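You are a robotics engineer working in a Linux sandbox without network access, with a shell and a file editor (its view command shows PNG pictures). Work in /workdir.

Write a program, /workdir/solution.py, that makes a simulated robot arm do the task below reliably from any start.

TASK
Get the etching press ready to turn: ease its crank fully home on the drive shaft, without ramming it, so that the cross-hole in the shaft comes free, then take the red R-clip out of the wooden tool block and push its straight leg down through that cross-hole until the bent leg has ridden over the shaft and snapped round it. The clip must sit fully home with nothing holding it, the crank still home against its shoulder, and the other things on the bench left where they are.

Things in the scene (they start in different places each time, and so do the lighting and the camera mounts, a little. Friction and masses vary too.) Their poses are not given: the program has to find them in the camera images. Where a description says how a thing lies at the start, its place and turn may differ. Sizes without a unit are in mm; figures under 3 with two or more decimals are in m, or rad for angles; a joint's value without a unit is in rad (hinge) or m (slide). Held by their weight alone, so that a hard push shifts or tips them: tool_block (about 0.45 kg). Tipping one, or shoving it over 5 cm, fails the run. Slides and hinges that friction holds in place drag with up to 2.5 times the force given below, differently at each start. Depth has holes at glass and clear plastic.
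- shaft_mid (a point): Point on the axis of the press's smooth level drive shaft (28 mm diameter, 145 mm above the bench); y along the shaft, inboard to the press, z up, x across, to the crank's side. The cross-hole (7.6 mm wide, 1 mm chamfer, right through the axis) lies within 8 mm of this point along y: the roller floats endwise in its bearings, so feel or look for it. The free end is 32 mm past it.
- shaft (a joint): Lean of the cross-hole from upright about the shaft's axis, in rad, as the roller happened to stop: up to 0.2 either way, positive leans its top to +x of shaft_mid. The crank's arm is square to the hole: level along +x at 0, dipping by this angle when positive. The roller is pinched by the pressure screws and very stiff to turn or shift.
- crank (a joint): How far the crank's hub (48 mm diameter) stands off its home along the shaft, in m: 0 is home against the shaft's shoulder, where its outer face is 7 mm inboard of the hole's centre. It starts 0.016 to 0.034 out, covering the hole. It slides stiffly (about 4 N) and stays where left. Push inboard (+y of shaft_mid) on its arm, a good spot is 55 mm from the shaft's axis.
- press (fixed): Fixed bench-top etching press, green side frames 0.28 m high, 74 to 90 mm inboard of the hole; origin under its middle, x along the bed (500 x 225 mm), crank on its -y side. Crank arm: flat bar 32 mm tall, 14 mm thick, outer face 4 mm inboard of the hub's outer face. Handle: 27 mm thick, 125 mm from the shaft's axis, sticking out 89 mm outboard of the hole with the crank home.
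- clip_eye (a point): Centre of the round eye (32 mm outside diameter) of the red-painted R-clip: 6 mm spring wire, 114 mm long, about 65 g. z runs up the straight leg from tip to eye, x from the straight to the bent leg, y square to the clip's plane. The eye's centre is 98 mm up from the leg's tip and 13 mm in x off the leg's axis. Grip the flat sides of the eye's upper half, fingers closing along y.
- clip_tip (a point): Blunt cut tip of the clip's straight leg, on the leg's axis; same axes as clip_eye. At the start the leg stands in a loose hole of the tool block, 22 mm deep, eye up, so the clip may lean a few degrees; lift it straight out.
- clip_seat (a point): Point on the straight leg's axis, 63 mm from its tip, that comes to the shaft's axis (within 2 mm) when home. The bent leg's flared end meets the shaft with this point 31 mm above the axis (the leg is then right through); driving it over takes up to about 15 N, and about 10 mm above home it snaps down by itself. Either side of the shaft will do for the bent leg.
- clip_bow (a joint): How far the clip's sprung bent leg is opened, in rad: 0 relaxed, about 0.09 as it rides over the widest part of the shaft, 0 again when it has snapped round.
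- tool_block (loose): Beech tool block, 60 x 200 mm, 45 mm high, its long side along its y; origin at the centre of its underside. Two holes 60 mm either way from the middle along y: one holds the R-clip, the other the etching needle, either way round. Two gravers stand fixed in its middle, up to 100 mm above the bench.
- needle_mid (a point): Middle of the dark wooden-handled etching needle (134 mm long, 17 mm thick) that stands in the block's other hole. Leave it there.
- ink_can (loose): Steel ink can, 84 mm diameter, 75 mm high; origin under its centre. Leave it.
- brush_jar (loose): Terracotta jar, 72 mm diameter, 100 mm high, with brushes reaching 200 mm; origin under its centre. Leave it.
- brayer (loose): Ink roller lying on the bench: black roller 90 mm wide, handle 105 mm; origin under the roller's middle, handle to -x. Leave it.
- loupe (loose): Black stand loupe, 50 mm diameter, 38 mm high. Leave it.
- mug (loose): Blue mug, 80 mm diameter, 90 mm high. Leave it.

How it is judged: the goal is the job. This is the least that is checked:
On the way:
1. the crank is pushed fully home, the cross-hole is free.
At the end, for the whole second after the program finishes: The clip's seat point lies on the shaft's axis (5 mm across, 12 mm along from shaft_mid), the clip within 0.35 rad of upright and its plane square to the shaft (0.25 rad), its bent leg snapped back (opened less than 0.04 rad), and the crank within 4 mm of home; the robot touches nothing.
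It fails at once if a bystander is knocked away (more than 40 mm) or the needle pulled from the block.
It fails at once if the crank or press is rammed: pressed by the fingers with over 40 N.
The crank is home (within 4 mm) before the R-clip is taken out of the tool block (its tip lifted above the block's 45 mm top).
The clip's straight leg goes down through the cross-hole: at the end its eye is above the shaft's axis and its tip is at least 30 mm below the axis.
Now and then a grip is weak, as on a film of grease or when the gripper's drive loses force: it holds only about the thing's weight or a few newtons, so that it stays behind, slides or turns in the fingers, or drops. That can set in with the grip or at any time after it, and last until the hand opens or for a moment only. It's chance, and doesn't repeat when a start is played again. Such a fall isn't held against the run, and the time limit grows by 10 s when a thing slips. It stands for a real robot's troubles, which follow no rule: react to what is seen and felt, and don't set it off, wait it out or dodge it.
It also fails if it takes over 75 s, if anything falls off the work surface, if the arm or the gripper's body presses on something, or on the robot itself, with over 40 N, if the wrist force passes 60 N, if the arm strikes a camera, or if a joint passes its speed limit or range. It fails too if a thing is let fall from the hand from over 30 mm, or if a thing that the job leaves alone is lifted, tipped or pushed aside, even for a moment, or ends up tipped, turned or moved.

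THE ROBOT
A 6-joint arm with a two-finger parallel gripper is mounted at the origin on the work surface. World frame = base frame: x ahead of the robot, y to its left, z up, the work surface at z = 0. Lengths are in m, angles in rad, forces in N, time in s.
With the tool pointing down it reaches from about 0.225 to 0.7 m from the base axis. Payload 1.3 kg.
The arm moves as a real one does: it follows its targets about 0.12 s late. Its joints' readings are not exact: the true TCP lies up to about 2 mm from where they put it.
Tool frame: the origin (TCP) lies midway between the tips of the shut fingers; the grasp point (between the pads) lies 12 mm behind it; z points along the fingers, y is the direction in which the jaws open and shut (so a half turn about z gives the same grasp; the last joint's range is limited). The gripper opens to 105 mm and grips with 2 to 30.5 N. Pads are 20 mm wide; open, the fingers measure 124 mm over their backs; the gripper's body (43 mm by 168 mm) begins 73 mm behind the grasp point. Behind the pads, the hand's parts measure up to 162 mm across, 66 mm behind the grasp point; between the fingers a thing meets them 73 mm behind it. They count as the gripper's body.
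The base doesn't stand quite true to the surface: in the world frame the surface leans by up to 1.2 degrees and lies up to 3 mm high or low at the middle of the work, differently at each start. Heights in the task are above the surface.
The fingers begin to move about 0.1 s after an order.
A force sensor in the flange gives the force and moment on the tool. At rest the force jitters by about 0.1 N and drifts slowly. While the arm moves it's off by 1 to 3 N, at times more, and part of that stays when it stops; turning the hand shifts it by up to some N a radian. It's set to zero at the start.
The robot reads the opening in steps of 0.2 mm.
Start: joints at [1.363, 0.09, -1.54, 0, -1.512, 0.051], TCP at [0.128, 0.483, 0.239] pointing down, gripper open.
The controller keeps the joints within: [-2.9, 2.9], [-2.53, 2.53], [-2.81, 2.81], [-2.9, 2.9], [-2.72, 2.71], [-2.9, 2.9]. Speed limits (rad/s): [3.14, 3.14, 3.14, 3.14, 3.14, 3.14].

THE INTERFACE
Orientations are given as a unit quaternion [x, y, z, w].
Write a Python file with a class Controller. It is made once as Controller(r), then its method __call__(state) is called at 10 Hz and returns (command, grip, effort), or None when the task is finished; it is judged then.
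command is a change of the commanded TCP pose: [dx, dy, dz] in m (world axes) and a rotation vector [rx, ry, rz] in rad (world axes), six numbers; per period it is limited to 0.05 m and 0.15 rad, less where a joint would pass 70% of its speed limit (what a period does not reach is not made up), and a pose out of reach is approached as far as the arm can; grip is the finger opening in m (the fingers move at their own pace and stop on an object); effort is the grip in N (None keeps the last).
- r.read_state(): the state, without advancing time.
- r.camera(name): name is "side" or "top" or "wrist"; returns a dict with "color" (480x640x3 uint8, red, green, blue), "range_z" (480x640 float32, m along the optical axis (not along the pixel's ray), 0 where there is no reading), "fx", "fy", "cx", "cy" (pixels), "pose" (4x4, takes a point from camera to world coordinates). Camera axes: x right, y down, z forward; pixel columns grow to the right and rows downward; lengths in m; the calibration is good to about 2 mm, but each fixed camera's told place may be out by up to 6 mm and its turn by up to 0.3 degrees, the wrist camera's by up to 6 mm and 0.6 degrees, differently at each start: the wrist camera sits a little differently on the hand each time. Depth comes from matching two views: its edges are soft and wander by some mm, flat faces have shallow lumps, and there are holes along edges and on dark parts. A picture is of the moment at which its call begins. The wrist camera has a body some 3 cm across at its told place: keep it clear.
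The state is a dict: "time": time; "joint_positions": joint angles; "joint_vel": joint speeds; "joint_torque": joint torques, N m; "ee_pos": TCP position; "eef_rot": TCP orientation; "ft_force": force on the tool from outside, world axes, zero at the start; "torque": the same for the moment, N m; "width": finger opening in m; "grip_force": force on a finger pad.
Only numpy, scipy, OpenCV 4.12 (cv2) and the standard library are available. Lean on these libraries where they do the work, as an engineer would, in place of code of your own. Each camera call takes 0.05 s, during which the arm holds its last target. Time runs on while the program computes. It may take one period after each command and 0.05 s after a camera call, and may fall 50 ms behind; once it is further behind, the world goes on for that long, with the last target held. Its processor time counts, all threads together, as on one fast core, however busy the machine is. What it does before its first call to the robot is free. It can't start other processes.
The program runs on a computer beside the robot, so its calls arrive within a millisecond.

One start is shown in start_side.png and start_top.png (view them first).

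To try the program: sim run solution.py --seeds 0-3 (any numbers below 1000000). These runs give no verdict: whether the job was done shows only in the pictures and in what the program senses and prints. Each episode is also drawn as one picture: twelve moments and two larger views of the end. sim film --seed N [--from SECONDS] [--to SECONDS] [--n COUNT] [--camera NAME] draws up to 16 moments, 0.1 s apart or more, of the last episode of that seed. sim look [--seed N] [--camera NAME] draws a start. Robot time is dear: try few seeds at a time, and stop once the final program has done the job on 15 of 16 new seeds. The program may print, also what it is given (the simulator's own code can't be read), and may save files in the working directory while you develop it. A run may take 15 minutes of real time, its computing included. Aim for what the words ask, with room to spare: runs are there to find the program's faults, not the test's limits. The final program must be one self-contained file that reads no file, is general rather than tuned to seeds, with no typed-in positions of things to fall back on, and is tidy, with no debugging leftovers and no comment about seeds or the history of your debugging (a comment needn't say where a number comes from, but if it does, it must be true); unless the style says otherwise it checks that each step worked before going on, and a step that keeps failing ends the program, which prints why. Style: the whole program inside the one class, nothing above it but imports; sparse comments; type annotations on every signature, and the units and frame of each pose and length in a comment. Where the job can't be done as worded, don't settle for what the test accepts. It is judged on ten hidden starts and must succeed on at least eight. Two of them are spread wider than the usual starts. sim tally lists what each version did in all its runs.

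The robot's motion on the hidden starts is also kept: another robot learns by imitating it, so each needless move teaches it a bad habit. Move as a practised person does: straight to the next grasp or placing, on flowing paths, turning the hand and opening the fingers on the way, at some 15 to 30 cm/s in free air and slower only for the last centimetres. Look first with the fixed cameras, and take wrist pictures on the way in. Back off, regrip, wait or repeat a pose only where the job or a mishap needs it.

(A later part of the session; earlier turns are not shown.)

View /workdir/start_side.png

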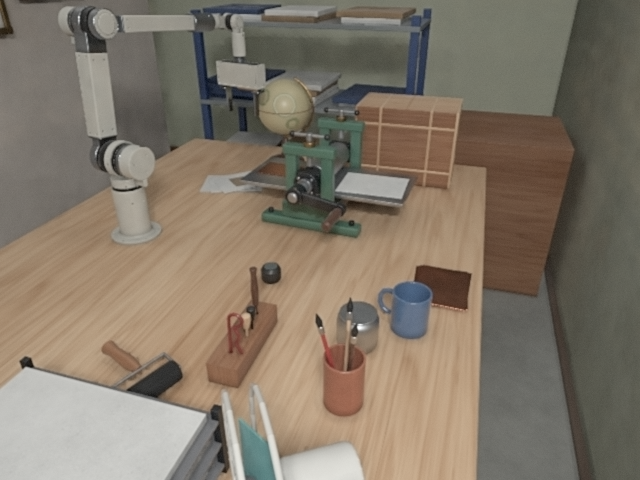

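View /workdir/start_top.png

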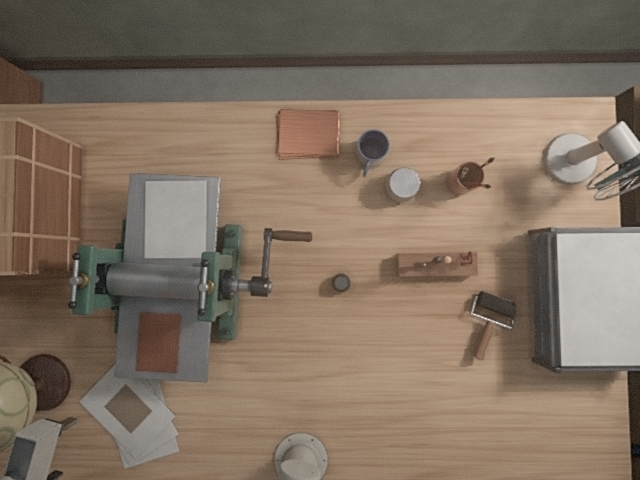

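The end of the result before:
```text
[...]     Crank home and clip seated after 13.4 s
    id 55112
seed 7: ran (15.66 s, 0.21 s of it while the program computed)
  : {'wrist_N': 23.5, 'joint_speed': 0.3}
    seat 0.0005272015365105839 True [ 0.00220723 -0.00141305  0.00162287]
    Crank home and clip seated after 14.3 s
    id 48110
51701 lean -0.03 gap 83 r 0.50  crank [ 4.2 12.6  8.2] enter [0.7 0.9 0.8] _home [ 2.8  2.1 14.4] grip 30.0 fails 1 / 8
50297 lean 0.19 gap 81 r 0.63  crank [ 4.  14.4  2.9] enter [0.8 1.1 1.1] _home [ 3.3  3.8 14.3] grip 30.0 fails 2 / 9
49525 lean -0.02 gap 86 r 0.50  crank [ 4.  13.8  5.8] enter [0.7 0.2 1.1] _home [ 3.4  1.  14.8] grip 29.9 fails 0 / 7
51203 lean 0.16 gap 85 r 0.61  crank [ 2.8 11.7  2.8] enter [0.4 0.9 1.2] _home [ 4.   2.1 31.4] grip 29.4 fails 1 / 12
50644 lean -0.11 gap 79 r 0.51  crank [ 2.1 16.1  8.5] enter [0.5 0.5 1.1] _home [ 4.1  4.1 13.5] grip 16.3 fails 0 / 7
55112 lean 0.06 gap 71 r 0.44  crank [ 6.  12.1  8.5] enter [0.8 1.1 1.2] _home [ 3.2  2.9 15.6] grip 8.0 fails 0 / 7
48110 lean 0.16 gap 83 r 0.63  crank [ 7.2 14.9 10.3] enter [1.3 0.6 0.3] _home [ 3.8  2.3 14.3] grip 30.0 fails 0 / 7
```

```bash
cd /workdir; python3 lg.py 51701 10.3 15; cp d/a.png d/b.png; python3 lg.py 50297 10.5 18 | grep -v ^fit;  python3 lg.py 55112 10.5 14 | grep -v ^fit; python3 lg.py 51203 10.5 17.5; ls pics
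```

View /workdir/d/a.png

```text
lean -0.03171946202362011 gap 0.08256623464769491 hole [0.4871 0.1183 0.1453]
10.38 thread/enter               v  5 tcp  11.3    0.4 118.5 tip   0.2   0.5  23.2 F -4.7  0.3 -0.4 w5.2 g30
10.48 thread/enter               v  4 tcp  11.3    0.5 114.7 tip  -0.0   0.6  19.5 F -4.5  0.3 -0.4 w5.2 g30
10.58 thread/enter               v  2 tcp  11.2    0.4 112.6 tip  -0.0   0.5  17.4 F -4.9  0.8 -0.7 w5.2 g30
10.68 thread/enter               v  2 tcp  11.3    0.3 111.1 tip   0.1   0.4  15.8 F -5.4  0.2 -0.4 w5.2 g30
10.78 thread/enter               v  2 tcp  11.3    0.2 109.4 tip   0.1   0.3  14.2 F -4.9  1.3 -0.8 w5.2 g30
10.88 thread/enter               v  2 tcp  11.3    0.2 107.8 tip   0.0   0.3  12.5 F -4.8  0.4 -0.5 w5.2 g30
10.98 thread/enter               v  2 tcp  11.3    0.2 106.2 tip   0.1   0.2  11.0 F -4.8  0.5 -0.2 w5.2 g30
11.08 thread/enter               v  2 tcp  11.4    0.2 104.5 tip   0.2   0.2   9.2 F -5.5  0.8  0.4 w5.2 g30
11.18 thread/enter               v  3 tcp  11.3    0.1 101.7 tip   0.1   0.2   6.5 F -5.0  0.7 -0.2 w5.2 g30
11.28 drive_home                 v  3 tcp  11.3    0.1  98.6 tip   0.7  -0.2   3.8 F -4.7  0.7 -0.3 w5.2 g30
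11.43 drive_home                 v  3 tcp  11.4    0.0  94.8 tip   0.8  -0.3  -0.1 F -5.4  0.3 -0.6 w5.2 g30
11.53 drive_home                 v  5 tcp  11.4   -0.2  89.9 tip   0.9  -0.5  -5.0 F -5.0 -0.3 -0.3 w5.2 g30
11.63 drive_home                 v  6 tcp  11.3   -0.3  83.8 tip   0.7  -0.6 -11.1 F -5.5  0.4 -0.4 w5.2 g30
11.73 drive_home                 v  6 tcp  11.3   -0.8  77.8 tip   0.7  -1.0 -17.1 F -4.5  0.2 -0.5 w5.2 g30
11.83 drive_home                 v  6 tcp  11.3   -1.4  71.8 tip   0.7  -0.4 -23.1 F -4.6  0.4  0.7 w5.2 g30
11.93 drive_home                 v  5 tcp  12.3   -2.3  67.2 tip   2.0  -0.1 -27.7 F -3.0  0.2  5.6 w5.2 g30
12.03 drive_home                 v  3 tcp  13.1   -2.9  64.8 tip   3.2   0.1 -30.1 F -3.9 -0.0  7.4 w5.2 g30
12.13 drive_home                 v  3 tcp  13.7   -3.0  62.2 tip   4.0   0.2 -32.7 F -5.4  0.3 10.9 w5.2 g30
12.23 drive_home                 v  2 tcp  14.2   -3.0  60.5 tip   4.8   0.2 -34.5 F -6.9  0.8 13.8 w5.2 g30
12.33 drive_home                 v  3 tcp  14.4   -3.0  57.7 tip   5.1   0.3 -37.3 F -6.8 -0.5 14.0 w5.2 g30
12.43 drive_home                 v  6 tcp  13.7   -2.9  52.0 tip   4.1   0.4 -42.9 F -5.0 -0.0  6.2 w5.2 g30
12.53 drive_home                 v  8 tcp  12.3   -2.7  44.3 tip   2.2   0.7 -50.5 F -1.8  1.7 -2.9 w5.2 g30
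12.63 drive_home                 v  6 tcp  11.0   -2.7  38.0 tip   0.3   0.7 -56.8 F -1.9  2.7 -0.9 w5.2 g30
12.73 drive_home                 v  2 tcp  11.5   -2.7  36.3 tip   0.9   0.7 -58.5 F -3.7  2.2  2.6 w5.2 g30
12.83 drive_home                 v  1 tcp  12.3   -2.7  35.2 tip   1.9   0.8 -59.7 F -3.2  2.4  3.1 w5.2 g30
12.93 drive_home                 v  1 tcp  12.9   -2.6  34.4 tip   2.8   0.8 -60.5 F -3.2  2.5  6.7 w5.2 g30
13.03 let_go                     v  1 tcp  13.5   -2.6  34.0 tip   3.5   0.8 -60.9 F -4.7  2.1 10.1 w5.2 g30
13.13 let_go                     v  0 tcp  13.7   -2.6  33.7 tip   3.8   0.8 -61.2 F -5.2  1.8 11.9 w5.2 g30
13.23 let_go/glide               v  4 tcp  11.9   -3.0  30.5 tip   1.0   0.4 -64.3 F -4.4  0.5 -0.3 w19.3 g0
13.33 let_go/glide               v  1 tcp  10.5   -3.1  29.8 tip  -0.9   0.2 -64.9 F -4.7  0.7 -0.3 w28.6 g0
13.43 let_go/glide               v  5 tcp  10.1   -3.1  34.4 tip  -1.7   0.2 -60.2 F -5.6  0.4 -0.8 w29.9 g0
13.53 let_go/glide               v 13 tcp  11.1   -2.9  47.3 tip  -0.7   0.3 -47.4 F -5.6  0.8 -1.2 w29.9 g0
13.63 let_go/glide               v 17 tcp  12.4   -2.7  64.5 tip   1.0   0.5 -30.2 F -4.8 -0.1 -0.4 w29.9 g0
13.73 let_go/glide               v 14 tcp  12.9   -3.1  78.4 tip   1.8   0.2 -16.4 F -4.9  0.6 -0.1 w29.9 g0
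13.83 grip_eye/glide             v  9 tcp  13.1   -3.7  87.4 tip   2.3  -0.5  -7.4 F -4.4 -0.0 -0.7 w29.9 g0
13.98 grip_eye/glide             v  3 tcp  12.6   -4.8  92.0 tip   1.8  -1.9  -2.8 F -5.1  0.4 -0.1 w29.9 g0
14.08 grip_eye/glide             v  3 tcp  12.5   -3.1  94.4 tip   1.7  -1.6  -0.4 F -4.3  0.4  0.4 w24.9 g0
14.18 grip_eye/close             v  3 tcp  13.4   -0.5  93.7 tip   2.9  -0.4  -1.2 F -3.9  0.2  1.0 w24.1 g0
14.28 grip_eye/close             v  3 tcp  12.9    0.3  90.7 tip   2.4  -0.1  -4.2 F -5.5  0.7  0.3 w23.9 g0
14.38 grip_eye/close             v  1 tcp  12.5    0.3  89.4 tip   2.0  -0.2  -5.4 F -5.6  0.5  0.2 w9.9 g0
14.48 grip_eye/close             v  0 tcp  12.4    0.3  89.0 tip   1.8  -0.2  -5.8 F -5.6  0.9 -0.3 w1.1 g0
14.58                            v  0 tcp  12.3    0.4  88.8 tip   1.7  -0.1  -6.1 F -5.6  0.8 -0.1 w0.4 g0
fit 6.73 True in hand [ -22.2  -96.8 -212.6] [-13.4   2.2  -0. ] hole [486.9 118.2 145.5]
fit 7.28 True in hand [ -13.7   -3.6 -145.7] [-0.9  0.4 -0.2] hole [486.9 118.2 145.5]
fit 8.33 True in hand [-11.6  -0.6 -95.6] [-1.1 -0.  -0.2] hole [486.9 118.2 145.5]
fit 9.68 True in hand [-12.1  -0.3 -94.8] [-0.7  0.5 -0.3] hole [486.9 118.2 145.5]
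fit 10.13 True in hand [-11.6  -0.2 -95.2] [-0.3  0.2 -0.2] hole [486.8 118.3 145.4]
fit 11.28 True in hand [-11.   -0.5 -94.8] [ 1.3 -0.5 -0.1] hole [487.1 118.3 145.3]
fit 13.83 False in hand [-13.3  -0.1 -96.5] [-0.5  0.1 -2.3] hole [487.1 118.3 145.3]
fit 14.58 True in hand [  -8.9   -1.1 -149.9] [-0.6 -1.1 -0.1] hole [487.1 118.3 145.3]
lean 0.188364716268978 gap 0.08094617283896727 hole [0.6221 0.1106 0.1461]
10.58 thread/glide               v 28 tcp-114.3 -269.4 136.6 tip-119.3-265.2  37.6 F -1.4 -1.1 -0.9 w5.2 g30
10.68 thread/glide               v 28 tcp-102.3 -245.3 144.2 tip-108.8-242.0  45.4 F -1.4 -0.4 -1.9 w5.2 g30
10.78 thread/glide               v 28 tcp -89.9 -221.0 150.0 tip -97.9-218.5  51.3 F -2.4 -1.6 -0.7 w5.2 g30
10.88 thread/glide               v 28 tcp -77.3 -196.4 154.1 tip -86.6-194.8  55.5 F -3.4 -1.9  0.1 w5.2 g30
10.98 thread/glide               v 28 tcp -64.6 -171.8 156.6 tip -75.0-171.2  58.2 F -1.2 -0.3 -0.8 w5.2 g30
11.08 thread/glide               v 28 tcp -51.8 -147.3 157.7 tip -63.2-147.5  59.4 F -2.8 -1.4  0.1 w5.2 g30
11.18 thread/glide               v 28 tcp -39.1 -122.3 157.4 tip -51.2-123.2  59.2 F -1.8 -1.4 -0.8 w5.2 g30
11.28 thread/glide               v 28 tcp -26.6  -97.3 155.7 tip -39.1 -98.6  57.6 F -3.4 -0.1 -0.5 w5.2 g30
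11.38 thread/glide               v 28 tcp -14.6  -72.5 152.4 tip -28.9 -73.1  53.6 F -1.8 -2.8 -1.7 w5.2 g30
11.53 thread/glide               v 20 tcp  -2.6  -45.1 146.2 tip -17.1 -45.8  47.4 F -1.4 -1.4 -1.2 w5.2 g30
11.63 thread/glide               v 15 tcp   3.2  -31.2 143.0 tip -11.3 -31.9  44.3 F -1.5 -0.4 -1.7 w5.2 g30
11.73 thread/glide               v 14 tcp   7.4  -18.9 138.7 tip  -7.2 -19.7  40.1 F -1.3  0.0 -0.5 w5.2 g30
11.83 thread/glide               v 12 tcp  11.2   -8.4 133.8 tip  -2.5  -8.4  34.7 F -1.4 -1.8 -0.9 w5.2 g30
11.98 thread/glide               v  8 tcp  14.5    0.1 125.6 tip   0.8   0.0  26.6 F -2.2 -0.3  0.5 w5.2 g30
12.08 thread/enter               v  8 tcp  15.1    0.5 117.7 tip   0.7   0.2  18.7 F -1.1 -0.4 -1.4 w5.2 g30
12.18 thread/enter               v  3 tcp  14.6    0.5 114.9 tip   0.1   0.1  15.9 F -1.1 -0.7 -0.9 w5.2 g30
12.28 thread/enter               v  1 tcp  14.0    0.4 114.8 tip  -0.2   0.0  15.8 F -1.5 -1.1 -0.6 w5.2 g30
12.38 thread/enter               v  1 tcp  13.7    0.4 114.2 tip  -0.3   0.0  15.2 F -1.5 -0.9 -0.6 w5.2 g30
12.48 thread/enter               v  1 tcp  13.7    0.4 113.0 tip  -0.3   0.0  13.9 F -1.3 -1.5 -0.7 w5.2 g30
12.58 thread/enter               v  2 tcp  13.7    0.3 111.4 tip  -0.2  -0.0  12.4 F -1.5 -1.3 -1.1 w5.2 g30
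12.68 thread/enter               v  2 tcp  13.7    0.3 109.8 tip  -0.2  -0.1  10.8 F -1.9 -1.0 -0.3 w5.2 g30
12.78 thread/enter               v  2 tcp  13.8    0.2 108.1 tip  -0.2  -0.1   9.1 F -1.2 -0.5 -0.4 w5.2 g30
12.88 thread/enter               v  3 tcp  13.7    0.2 105.4 tip  -0.2  -0.2   6.4 F -1.6 -0.3 -0.4 w5.2 g30
12.98 drive_home                 v  3 tcp  13.7    0.1 102.3 tip  -1.3   0.3   3.2 F -1.3 -1.5 -0.9 w5.2 g30
13.13 drive_home                 v  3 tcp  13.8    0.3  98.5 tip  -1.2   0.5  -0.6 F -1.5 -0.7 -0.3 w5.2 g30
13.23 drive_home                 v  5 tcp  13.8    0.4  93.7 tip  -1.1   0.6  -5.4 F -1.3 -0.7 -0.7 w5.2 g30
13.33 drive_home                 v  6 tcp  13.7    0.4  87.4 tip  -1.4   0.6 -11.7 F -1.4 -0.7 -1.2 w5.2 g30
13.43 drive_home                 v  6 tcp  13.6    0.9  81.3 tip  -1.4   1.3 -17.8 F -1.6 -0.7 -1.2 w5.2 g30
13.53 drive_home                 v  6 tcp  13.5    1.7  75.4 tip  -1.5   3.2 -23.7 F -1.4 -0.3 -0.8 w5.2 g30
13.63 drive_home                 v  5 tcp  14.1    0.4  70.5 tip  -0.6   3.3 -28.6 F  0.9 -1.4  3.7 w5.2 g30
13.73 drive_home                 v  2 tcp  14.4   -1.2  69.3 tip   0.3   3.3 -29.9 F -0.0 -1.1  5.9 w5.2 g30
13.83 drive_home                 v  3 tcp  14.7   -2.4  66.8 tip   0.8   3.1 -32.3 F -0.1 -1.7  8.2 w5.2 g30
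13.93 drive_home                 v  2 tcp  15.0   -2.7  65.2 tip   1.5   3.0 -33.9 F  0.1 -1.5 11.0 w5.2 g30
14.03 drive_home                 v  1 tcp  15.3   -2.7  64.1 tip   2.1   3.1 -35.1 F -0.9 -1.8 12.4 w5.2 g30
14.13 drive_home                 v  2 tcp  15.4   -2.7  61.7 tip   2.5   3.1 -37.5 F -0.7 -1.0 13.4 w5.2 g30
14.23 drive_home                 v  5 tcp  15.2   -2.6  56.5 tip   2.0   3.2 -42.7 F -0.6 -0.5  8.1 w5.2 g30
14.33 drive_home                 v  9 tcp  14.4   -2.4  47.8 tip   0.3   3.5 -51.2 F  1.9  1.6 -2.4 w5.2 g30
14.43 drive_home                 v  7 tcp  13.5   -2.4  40.7 tip  -1.3   3.6 -58.3 F  0.5  1.7 -0.1 w5.2 g30
14.53 drive_home                 v  2 tcp  14.2   -2.4  38.6 tip  -0.5   3.6 -60.4 F -0.8  2.3  4.1 w5.2 g30
14.63 drive_home                 v  2 tcp  15.1   -2.2  37.3 tip   0.7   3.8 -61.7 F  0.6  2.2  7.5 w5.2 g30
14.73 let_go                     v  0 tcp  15.5   -2.1  36.9 tip   1.3   3.9 -62.1 F -0.2  1.8  9.4 w5.2 g30
14.83 let_go                     v  0 tcp  15.5   -2.1  36.9 tip   1.4   3.9 -62.2 F -0.2  1.6  9.3 w5.2 g30
14.93 let_go/glide               v  3 tcp  13.8   -2.8  35.0 tip  -1.2   3.0 -63.9 F -1.9 -1.0 -1.0 w19.3 g0
15.03 let_go/glide               v  1 tcp  13.2   -2.8  35.0 tip  -2.2   2.9 -63.8 F -2.0 -1.3 -0.7 w28.6 g0
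15.13 let_go/glide               v  7 tcp  13.0   -2.7  41.6 tip  -2.4   3.0 -57.3 F -1.9 -0.7 -0.2 w29.9 g0
15.23 let_go/glide               v 14 tcp  12.7   -2.4  55.1 tip  -2.6   3.2 -43.8 F -1.7 -0.8 -0.5 w29.9 g0
15.33 let_go/glide               v 16 tcp  12.0   -2.5  71.4 tip  -3.0   3.1 -27.6 F -2.4  0.1  0.6 w29.9 g0
15.43 let_go/glide               v 13 tcp  11.4   -3.1  84.4 tip  -3.5   2.5 -14.6 F -1.9 -1.0  0.4 w29.9 g0
15.53 grip_eye/glide             v  8 tcp  10.9   -3.6  92.2 tip  -3.9   2.0  -6.8 F -2.1 -1.1 -0.7 w29.9 g0
15.68 grip_eye/glide             v  2 tcp  11.2   -4.2  94.6 tip  -3.7   1.4  -4.4 F -1.6 -0.4  0.3 w29.9 g0
15.78 grip_eye/glide             v  6 tcp  14.0   -6.1  89.8 tip  -1.3  -1.1  -9.2 F -2.2 -0.6  1.1 w24.9 g0
15.88 grip_eye/glide             v 10 tcp  18.4   -6.1  81.1 tip   2.8  -2.6 -17.8 F -1.6 -0.6  0.1 w24.1 g0
15.98 grip_eye/glide             v  9 tcp  22.3   -4.4  73.5 tip   6.7  -2.3 -25.5 F -1.3 -1.5  0.1 w23.9 g0
16.08 grip_eye/close             v  9 tcp  23.2   -3.6  64.9 tip   7.3  -2.1 -34.0 F -2.0 -0.3 -0.2 w23.9 g0
16.18 grip_eye/close             v  6 tcp  23.3   -3.6  59.3 tip   6.9  -2.3 -39.6 F -1.8 -0.9 -0.5 w23.9 g0
16.28 grip_eye/close             v  1 tcp  23.4   -3.7  58.1 tip   6.9  -2.4 -40.7 F -1.3 -1.1 -0.3 w9.9 g0
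16.38 grip_eye/close             v  0 tcp  23.5   -3.7  58.2 tip   7.1  -2.4 -40.6 F -1.7 -1.2  0.0 w1.1 g0
16.48 grip_eye/glide             v  1 tcp  23.3   -3.7  59.1 tip   7.1  -2.4 -39.8 F -1.6 -1.2 -0.1 w0.4 g0
16.63 grip_eye/glide             v  1 tcp  22.6   -3.5  60.7 tip   6.5  -2.2 -38.3 F -1.9 -0.5 -0.7 w0.4 g0
16.73 grip_eye/glide             v  5 tcp  19.8   -2.6  64.6 tip   4.5  -1.3 -34.4 F -2.1 -1.6 -0.1 w14.6 g0
16.83 grip_eye/glide             v  6 tcp  14.7   -0.8  66.7 tip   0.4   0.6 -32.5 F -2.0 -1.0  0.4 w22.8 g0
16.93 grip_eye/close             v  3 tcp  12.5   -0.0  64.2 tip  -1.5   1.4 -35.1 F -2.3 -1.5  0.2 w23.9 g0
17.03 grip_eye/close             v  2 tcp  12.3    0.1  62.0 tip  -1.7   1.6 -37.3 F -1.0 -1.3 -1.0 w23.9 g0
17.13 grip_eye/close             v  0 tcp  12.5    0.2  61.8 tip  -1.5   1.7 -37.4 F -1.6 -1.0 -0.5 w9.9 g0
17.23 grip_eye/close             v  0 tcp  12.6    0.3  61.8 tip  -1.4   1.8 -37.4 F -1.6 -0.9 -0.5 w1.1 g0
17.33                            v  0 tcp  12.6    0.3  61.8 tip  -1.4   1.9 -37.4 F -1.8 -0.8 -0.6 w0.4 g0
lean 0.05923831757093678 gap 0.0710511761653687 hole [0.4358 0.0814 0.1501]
10.54 thread/enter               v  2 tcp   9.9    0.6 102.4 tip  -0.3   0.2  10.2 F  2.8 -4.1 -0.7 w5.6 g8
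10.64 thread/enter               v  2 tcp  10.0    0.6 100.6 tip  -0.2   0.2   8.3 F  2.0 -5.4 -0.2 w5.6 g8
10.74 thread/enter               v  3 tcp  10.0    0.6  97.7 tip  -0.3   0.2   5.5 F  2.2 -4.7 -1.2 w5.6 g8
10.84 drive_home                 v  3 tcp   9.9    0.6  94.6 tip   0.7   0.4   1.9 F  2.7 -4.6 -0.6 w5.6 g8
10.99 drive_home                 v  3 tcp  10.0    0.6  90.8 tip   0.9   0.4  -1.9 F  2.2 -4.4 -0.3 w5.6 g8
11.09 drive_home                 v  4 tcp  10.0    0.7  86.5 tip   1.0   0.5  -6.3 F  1.9 -4.3 -0.1 w5.6 g8
11.19 drive_home                 v  6 tcp   9.8    0.6  80.6 tip   0.8   0.4 -12.1 F  3.1 -5.0 -0.8 w5.6 g8
11.29 drive_home                 v  6 tcp   9.6    1.2  74.6 tip   0.6   1.3 -18.1 F  1.8 -4.8 -0.1 w5.6 g8
11.39 drive_home                 v  6 tcp   9.4    1.3  68.7 tip   0.4   2.5 -24.0 F  1.7 -4.2 -0.6 w5.6 g8
11.49 drive_home                 v  4 tcp  10.3    0.3  64.5 tip   1.6   2.8 -28.2 F  3.1 -4.6  7.2 w5.2 g30
11.59 drive_home                 v  3 tcp  10.9   -0.6  62.1 tip   2.6   3.4 -30.6 F  2.1 -5.5  8.2 w5.2 g30
11.69 drive_home                 v  3 tcp  11.4   -1.4  59.7 tip   3.4   4.1 -33.0 F  2.7 -5.5 11.8 w5.2 g30
11.79 drive_home                 v  2 tcp  12.0   -1.9  57.9 tip   4.2   5.0 -34.7 F  0.8 -5.7 14.6 w5.2 g30
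11.89 drive_home                 v  3 tcp  12.2   -2.4  55.1 tip   4.6   5.9 -37.4 F -0.1 -5.9 15.0 w5.2 g30
11.99 drive_home                 v  6 tcp  11.7   -3.0  49.6 tip   3.8   6.4 -42.7 F  2.0 -6.0  6.5 w5.2 g30
12.09 drive_home                 v  6 tcp  10.7   -3.1  43.8 tip   2.6   6.7 -48.5 F  4.8 -3.8  0.7 w5.2 g30
12.19 drive_home                 v  5 tcp   9.9   -3.0  39.0 tip   1.5   6.9 -53.3 F  5.9 -2.4 -1.9 w5.2 g30
12.29 drive_home                 v  3 tcp   9.8   -2.9  35.7 tip   1.4   7.1 -56.6 F  4.7 -2.6  1.8 w5.2 g30
12.39 drive_home                 v  2 tcp  10.1   -2.8  33.2 tip   1.5   7.2 -59.0 F  2.8 -1.6  5.7 w5.2 g30
12.49 drive_home                 v  2 tcp  11.1   -2.6  31.9 tip   2.9   7.4 -60.3 F  3.9 -2.1  8.7 w5.2 g30
12.59 let_go                     v  1 tcp  11.6   -2.6  31.5 tip   3.5   7.5 -60.7 F  2.3 -3.0 12.3 w5.2 g30
12.69 let_go                     v  0 tcp  11.9   -2.5  31.2 tip   3.9   7.6 -61.0 F  1.9 -2.7 12.5 w5.2 g30
12.79 let_go/glide               v  3 tcp  10.3   -3.0  28.2 tip   1.3   6.9 -63.9 F  1.4 -4.6 -0.4 w19.3 g0
12.89 let_go/glide               v  1 tcp   9.1   -3.3  27.6 tip  -0.5   6.4 -64.5 F  1.9 -4.0 -0.8 w28.6 g0
12.99 let_go/glide               v  6 tcp   9.3   -3.5  33.8 tip  -0.5   6.1 -58.3 F  1.9 -4.7 -1.4 w29.9 g0
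13.09 let_go/glide               v 13 tcp  11.0   -4.4  46.9 tip   1.3   5.2 -45.2 F  3.4 -4.5 -0.4 w29.9 g0
13.19 let_go/glide               v 16 tcp  12.7   -5.8  62.5 tip   3.1   3.8 -29.6 F  2.5 -3.7 -1.1 w29.9 g0
13.29 let_go/glide               v 13 tcp  13.7   -7.0  75.3 tip   4.3   2.6 -16.9 F  2.7 -5.4 -0.7 w29.9 g0
13.39                            v  9 tcp  14.2   -7.9  84.0 tip   4.9   1.9  -8.2 F  2.3 -4.5 -0.5 w29.9 g0
lean 0.15844198416200608 gap 0.0851709077070344 hole [ 0.6073 -0.0622  0.1473]
10.57 thread/glide               v 21 tcp -12.3 -190.0  64.9 tip   2.5-193.8 -32.4 F  0.5  0.4 -1.1 w5.2 g30
10.67 thread/glide               v 22 tcp -15.4 -185.6  86.7 tip  -0.5-189.5 -10.6 F -1.1  0.6  0.2 w5.2 g30
10.77 thread/glide               v 20 tcp -18.0 -179.3 105.5 tip  -3.3-183.1   8.1 F  0.4 -0.0 -1.4 w5.2 g30
10.87 thread/glide               v 19 tcp -20.1 -170.8 122.5 tip  -5.8-174.4  25.1 F -1.1  1.9 -0.5 w5.2 g30
10.97 thread/glide               v 19 tcp -21.5 -159.6 138.0 tip  -7.6-163.1  40.5 F  0.8  2.5  1.0 w5.2 g30
11.07 thread/glide               v 19 tcp -22.3 -145.6 150.8 tip  -8.7-148.8  53.3 F -0.7  4.7  1.4 w5.2 g30
11.17 thread/glide               v 19 tcp -22.2 -129.0 160.0 tip  -8.9-131.8  62.4 F -0.3  2.4  0.7 w5.2 g30
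11.27 thread/glide               v 19 tcp -20.8 -110.6 163.5 tip  -8.0-113.1  65.8 F  0.0  3.5  0.9 w5.2 g30
11.37 thread/glide               v 19 tcp -18.1  -91.7 163.3 tip  -5.6 -93.9  65.6 F -1.3  4.7 -0.7 w5.2 g30
11.47 thread/glide               v 19 tcp -16.7  -72.7 160.8 tip  -4.5 -74.5  63.0 F  1.6  4.3 -1.0 w5.2 g30
11.57 thread/glide               v 19 tcp -14.8  -54.2 155.6 tip  -4.3 -54.2  49.9 F  0.3  4.0 -1.1 w5.2 g30
11.72 thread/glide               v 15 tcp -13.2  -33.7 147.4 tip  -2.8 -33.6  41.7 F  1.2  5.0 -0.6 w5.2 g30
11.82 thread/glide               v 11 tcp -12.3  -22.9 144.5 tip  -1.5 -23.1  38.8 F  1.1  3.9 -0.4 w5.2 g30
11.92 thread/glide               v 12 tcp -12.0  -11.2 141.5 tip  -2.1 -12.5  25.7 F -0.3  4.2  0.7 w5.2 g30
12.07 thread/enter               v  9 tcp -12.2    0.2 135.6 tip  -1.6  -1.7  19.9 F  0.7  4.9 -0.7 w5.2 g30
12.17 thread/enter               v  1 tcp -11.5    1.1 135.2 tip  -0.2  -0.9  19.6 F  0.5  4.3  0.2 w5.2 g30
12.27 thread/enter               v  1 tcp -10.9    1.6 134.0 tip   0.6  -0.3  18.4 F  0.7  4.7 -0.4 w5.2 g30
12.37 thread/enter               v  2 tcp -10.6    2.1 131.9 tip   0.8   0.2  16.3 F  0.9  3.9  0.5 w5.2 g30
12.47 thread/enter               v  2 tcp -10.8    2.4 130.1 tip   0.5   0.6  14.4 F  0.3  4.3 -0.1 w5.2 g30
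12.57 thread/enter               v  2 tcp -11.2    2.5 128.4 tip   0.2   0.7  12.8 F  0.3  4.3 -0.2 w5.2 g30
12.67 thread/enter               v  2 tcp -11.4    2.6 126.9 tip  -0.0   0.8  11.3 F  0.6  4.7  0.1 w5.2 g30
12.77 thread/enter               v  2 tcp -11.4    2.6 125.3 tip  -0.0   0.8   9.7 F  0.5  4.4 -0.0 w5.2 g30
12.87 thread/enter               v  2 tcp -11.3    2.6 123.5 tip   0.1   0.8   7.9 F  0.6  4.5 -0.1 w5.2 g30
12.97 thread/enter               v  3 tcp -11.4    2.6 120.8 tip   0.0   0.9   5.2 F  0.3  4.4  0.4 w5.2 g30
13.07 drive_home                 v  3 tcp -11.4    2.7 117.7 tip  -1.0   0.9  -2.0 F  0.4  4.5 -0.1 w5.2 g30
13.22 drive_home                 v  3 tcp -11.3    2.7 113.8 tip  -0.9   1.0  -5.9 F  0.6  4.9 -0.1 w5.2 g30
13.32 drive_home                 v  5 tcp -11.2    2.7 109.1 tip  -0.7   1.0 -10.6 F -0.3  5.0  0.7 w5.2 g30
13.42 drive_home                 v  6 tcp -11.8    3.4 103.2 tip  -1.5   2.0 -16.5 F -1.5  5.3  1.2 w5.2 g30
13.52 drive_home                 v  6 tcp -11.9    3.1  96.9 tip  -1.7   3.1 -22.9 F -1.6  4.1  1.0 w5.2 g30
13.62 drive_home                 v  6 tcp -12.0    1.5  90.6 tip  -1.9   3.2 -29.1 F -2.3  5.3 -0.7 w5.2 g30
13.72 drive_home                 v  5 tcp -12.0   -0.2  85.6 tip  -1.8   3.2 -34.1 F -1.8  4.3 -0.3 w5.2 g30
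13.82 drive_home                 v  2 tcp -12.0   -1.5  84.4 tip  -1.3   2.8 -35.2 F -3.2  3.9  4.8 w5.2 g30
13.92 drive_home                 v  5 tcp -12.3   -1.5  79.9 tip  -1.7   3.1 -39.7 F -2.3  4.3  0.0 w5.2 g30
14.02 drive_home                 v  2 tcp -12.1   -1.6  78.1 tip  -1.1   3.0 -41.5 F -3.5  4.0  9.0 w5.2 g30
14.12 drive_home                 v  0 tcp -11.9   -1.7  77.9 tip  -0.2   2.8 -41.7 F -3.2  4.0 12.1 w5.2 g30
14.22 drive_home                 v  1 tcp -11.4   -1.8  76.8 tip   0.9   2.7 -42.7 F -3.5  3.7 16.6 w5.2 g30
14.32 drive_home                 v  0 tcp -11.3   -1.8  76.3 tip   1.8   2.7 -43.1 F -3.2  4.2 19.0 w5.2 g30
14.42 drive_home                 v  2 tcp -10.4   -1.9  74.2 tip   3.2   2.6 -45.1 F  0.4  3.9 19.0 w5.2 g30
14.52 drive_home                 v  1 tcp -10.2   -1.9  73.3 tip   3.9   2.5 -45.9 F -1.1  3.6 23.6 w5.2 g30
14.62 let_go                     v  1 tcp  -9.6   -2.1  72.6 tip   5.3   2.2 -46.6 F -3.2  3.1 32.0 w5.2 g30
14.72 let_go                     v  0 tcp  -9.4   -2.1  72.9 tip   5.6   2.2 -46.3 F  1.3  4.6 15.5 w5.2 g30
14.82 let_go/glide               v  4 tcp -11.5   -1.7  69.4 tip   0.4   3.0 -50.1 F  0.5  3.7 -0.2 w19.3 g0
14.92 let_go/glide               v  0 tcp -11.6   -1.7  69.1 tip  -0.9   3.0 -50.5 F  1.0  4.1 -0.2 w28.6 g0
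15.02 let_go/glide               v  6 tcp -12.3   -1.8  74.8 tip  -2.2   3.0 -44.8 F  0.6  3.9 -0.9 w29.9 g0
15.12 let_go/glide               v 13 tcp -13.1   -2.2  88.0 tip  -2.9   2.5 -31.6 F  0.6  5.1 -0.6 w29.9 g0
15.22 let_go/glide               v 16 tcp -14.2   -2.7 104.3 tip  -3.6   2.0 -15.4 F  0.7  4.1 -0.1 w29.9 g0
15.32 let_go/glide               v 13 tcp -15.2   -3.1 117.3 tip  -4.4   1.6  -2.3 F  1.3  4.3  0.4 w29.9 g0
15.42 grip_eye/glide             v  8 tcp -16.0   -3.3 125.0 tip  -5.2   1.4   5.4 F  0.4  4.0  1.4 w29.9 g0
15.57 grip_eye/glide             v  1 tcp -16.0   -3.4 127.2 tip  -5.5   1.3   7.6 F  0.1  3.8  0.6 w29.9 g0
15.67 grip_eye/glide             v  5 tcp -13.9   -3.5 122.2 tip  -4.1   1.3   2.5 F  0.6  3.8  0.3 w24.9 g0
15.77 grip_eye/glide             v 10 tcp  -9.4   -3.8 113.4 tip  -1.0   1.1  -6.4 F -0.2  3.9  0.2 w24.1 g0
15.87 grip_eye/glide             v 10 tcp  -4.7   -4.1 104.1 tip   1.6   0.9 -15.8 F  1.5  3.4  1.2 w23.9 g0
15.97 grip_eye/glide             v 10 tcp  -0.4   -4.3  94.8 tip   3.6   0.9 -25.2 F  0.4  4.9 -0.4 w23.9 g0
16.07 grip_eye/glide             v 10 tcp   3.7   -4.5  85.4 tip   5.6   1.0 -34.7 F -0.6  4.5  0.6 w23.9 g0
16.17 grip_eye/glide             v 10 tcp   6.6   -4.5  75.8 tip   7.0   1.1 -44.2 F  0.1  5.0 -0.1 w23.9 g0
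16.27 grip_eye/glide             v  7 tcp   9.9   -4.5  69.2 tip  10.4   1.1 -50.8 F  0.9  4.2  0.5 w23.9 g0
16.37 grip_eye/close             v  6 tcp  10.5   -4.4  62.9 tip  10.7   1.3 -57.2 F  1.4  4.7  0.2 w23.9 g0
16.47 grip_eye/close             v  3 tcp  10.5   -4.3  60.2 tip  10.5   1.4 -59.9 F  0.7  4.7  1.1 w23.9 g0
16.57 grip_eye/close             v  0 tcp  10.6   -4.3  59.7 tip  10.5   1.5 -60.3 F  1.1  4.9  1.1 w9.9 g0
16.67 drive_home                 v  0 tcp  10.6   -4.3  59.7 tip  -0.6   0.8 -35.9 F  1.2  5.1  1.6 w4.5 g30
16.77 drive_home                 v  0 tcp  11.0   -4.3  59.3 tip  -0.1   0.8 -36.2 F  1.8  4.9  4.7 w4.5 g30
16.87 drive_home                 v  1 tcp  11.6   -4.4  58.8 tip   0.9   0.7 -36.8 F  1.0  4.5  9.4 w4.5 g30
16.97 drive_home                 v  1 tcp  12.0   -4.4  58.5 tip   1.9   0.6 -37.2 F  0.4  4.1 13.5 w4.5 g30
17.07 drive_home                 v  1 tcp  12.5   -4.5  58.1 tip   2.9   0.5 -37.6 F  0.3  4.0 17.3 w4.5 g30
17.17 drive_home                 v  1 tcp  13.0   -4.6  57.8 tip   3.9   0.4 -38.0 F -0.8  4.1 21.3 w4.5 g30
17.27 drive_home                 v  1 tcp  13.6   -4.7  57.5 tip   5.1   0.2 -38.4 F -1.1  3.5 24.8 w4.5 g30
17.37 drive_home                 v  1 tcp  14.1   -4.8  57.2 tip   6.1   0.0 -38.8 F -1.8  4.2 28.9 w4.5 g30
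17.47 let_go                     v  1 tcp  14.6   -4.9  56.8 tip   7.1  -0.1 -39.1 F -2.0  4.0 32.7 w4.5 g30
fit 7.32 True in hand [ -16.8 -142.6 -221.4] [-115.    -5.2    0.4] hole [607.4 -62.6 147. ]
fit 8.87 True in hand [   6.7   -0.6 -147.8] [-179.3   -0.2   -0.6] hole [607.4 -62.6 147. ]
fit 10.02 True in hand [  4.5  -0.7 -98.7] [179.2  -4.   -0.7] hole [607.4 -62.6 147. ]
fit 11.57 True in hand [   1.9    1.1 -106.1] [177.7  -5.3  -1.9] hole [607.4 -62.6 147. ]
fit 11.92 True in hand [  -0.2    1.6 -116.2] [177.2  -5.7  -1.6] hole [606.9 -62.7 147.4]
fit 13.07 True in hand [  -1.6    1.8 -120.2] [176.4  -6.1  -1.5] hole [607.3 -62.2 147.3]
fit 15.42 True in hand [  -1.1    0.8 -161.7] [-12.7   5.3  -0.6] hole [607.3 -62.2 147.3]
fit 18.27 True in hand [ -12.    -0.  -144.9] [15.1 -0.8  2.2] hole [607.3 -62.2 147.3]
fit 21.02 True in hand [ -14.9   -0.  -144.4] [-6.2  1.2 -1.5] hole [607.3 -62.2 147.3]
fit 23.77 True in hand [ -10.7    4.  -145.1] [ 0.6 -2.3  2.3] hole [607.3 -62.2 147.3]
fit 26.52 False in hand [ -22.5   -1.9 -146.8] [-0.1  2.7 -4.6] hole [607.3 -62.2 147.3]
fit 29.27 True in hand [  -7.8    4.5 -139.8] [ 7.4 -2.6  4.2] hole [607.3 -62.2 147.3]
film_10_6.png
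film_11_1.png
film_12_0.png
film_19_1.png
film_19_2.png
film_19_3.png
film_19_4.png
film_19_5.png
film_19_6.png
film_19_7.png
film_9_0.png
```

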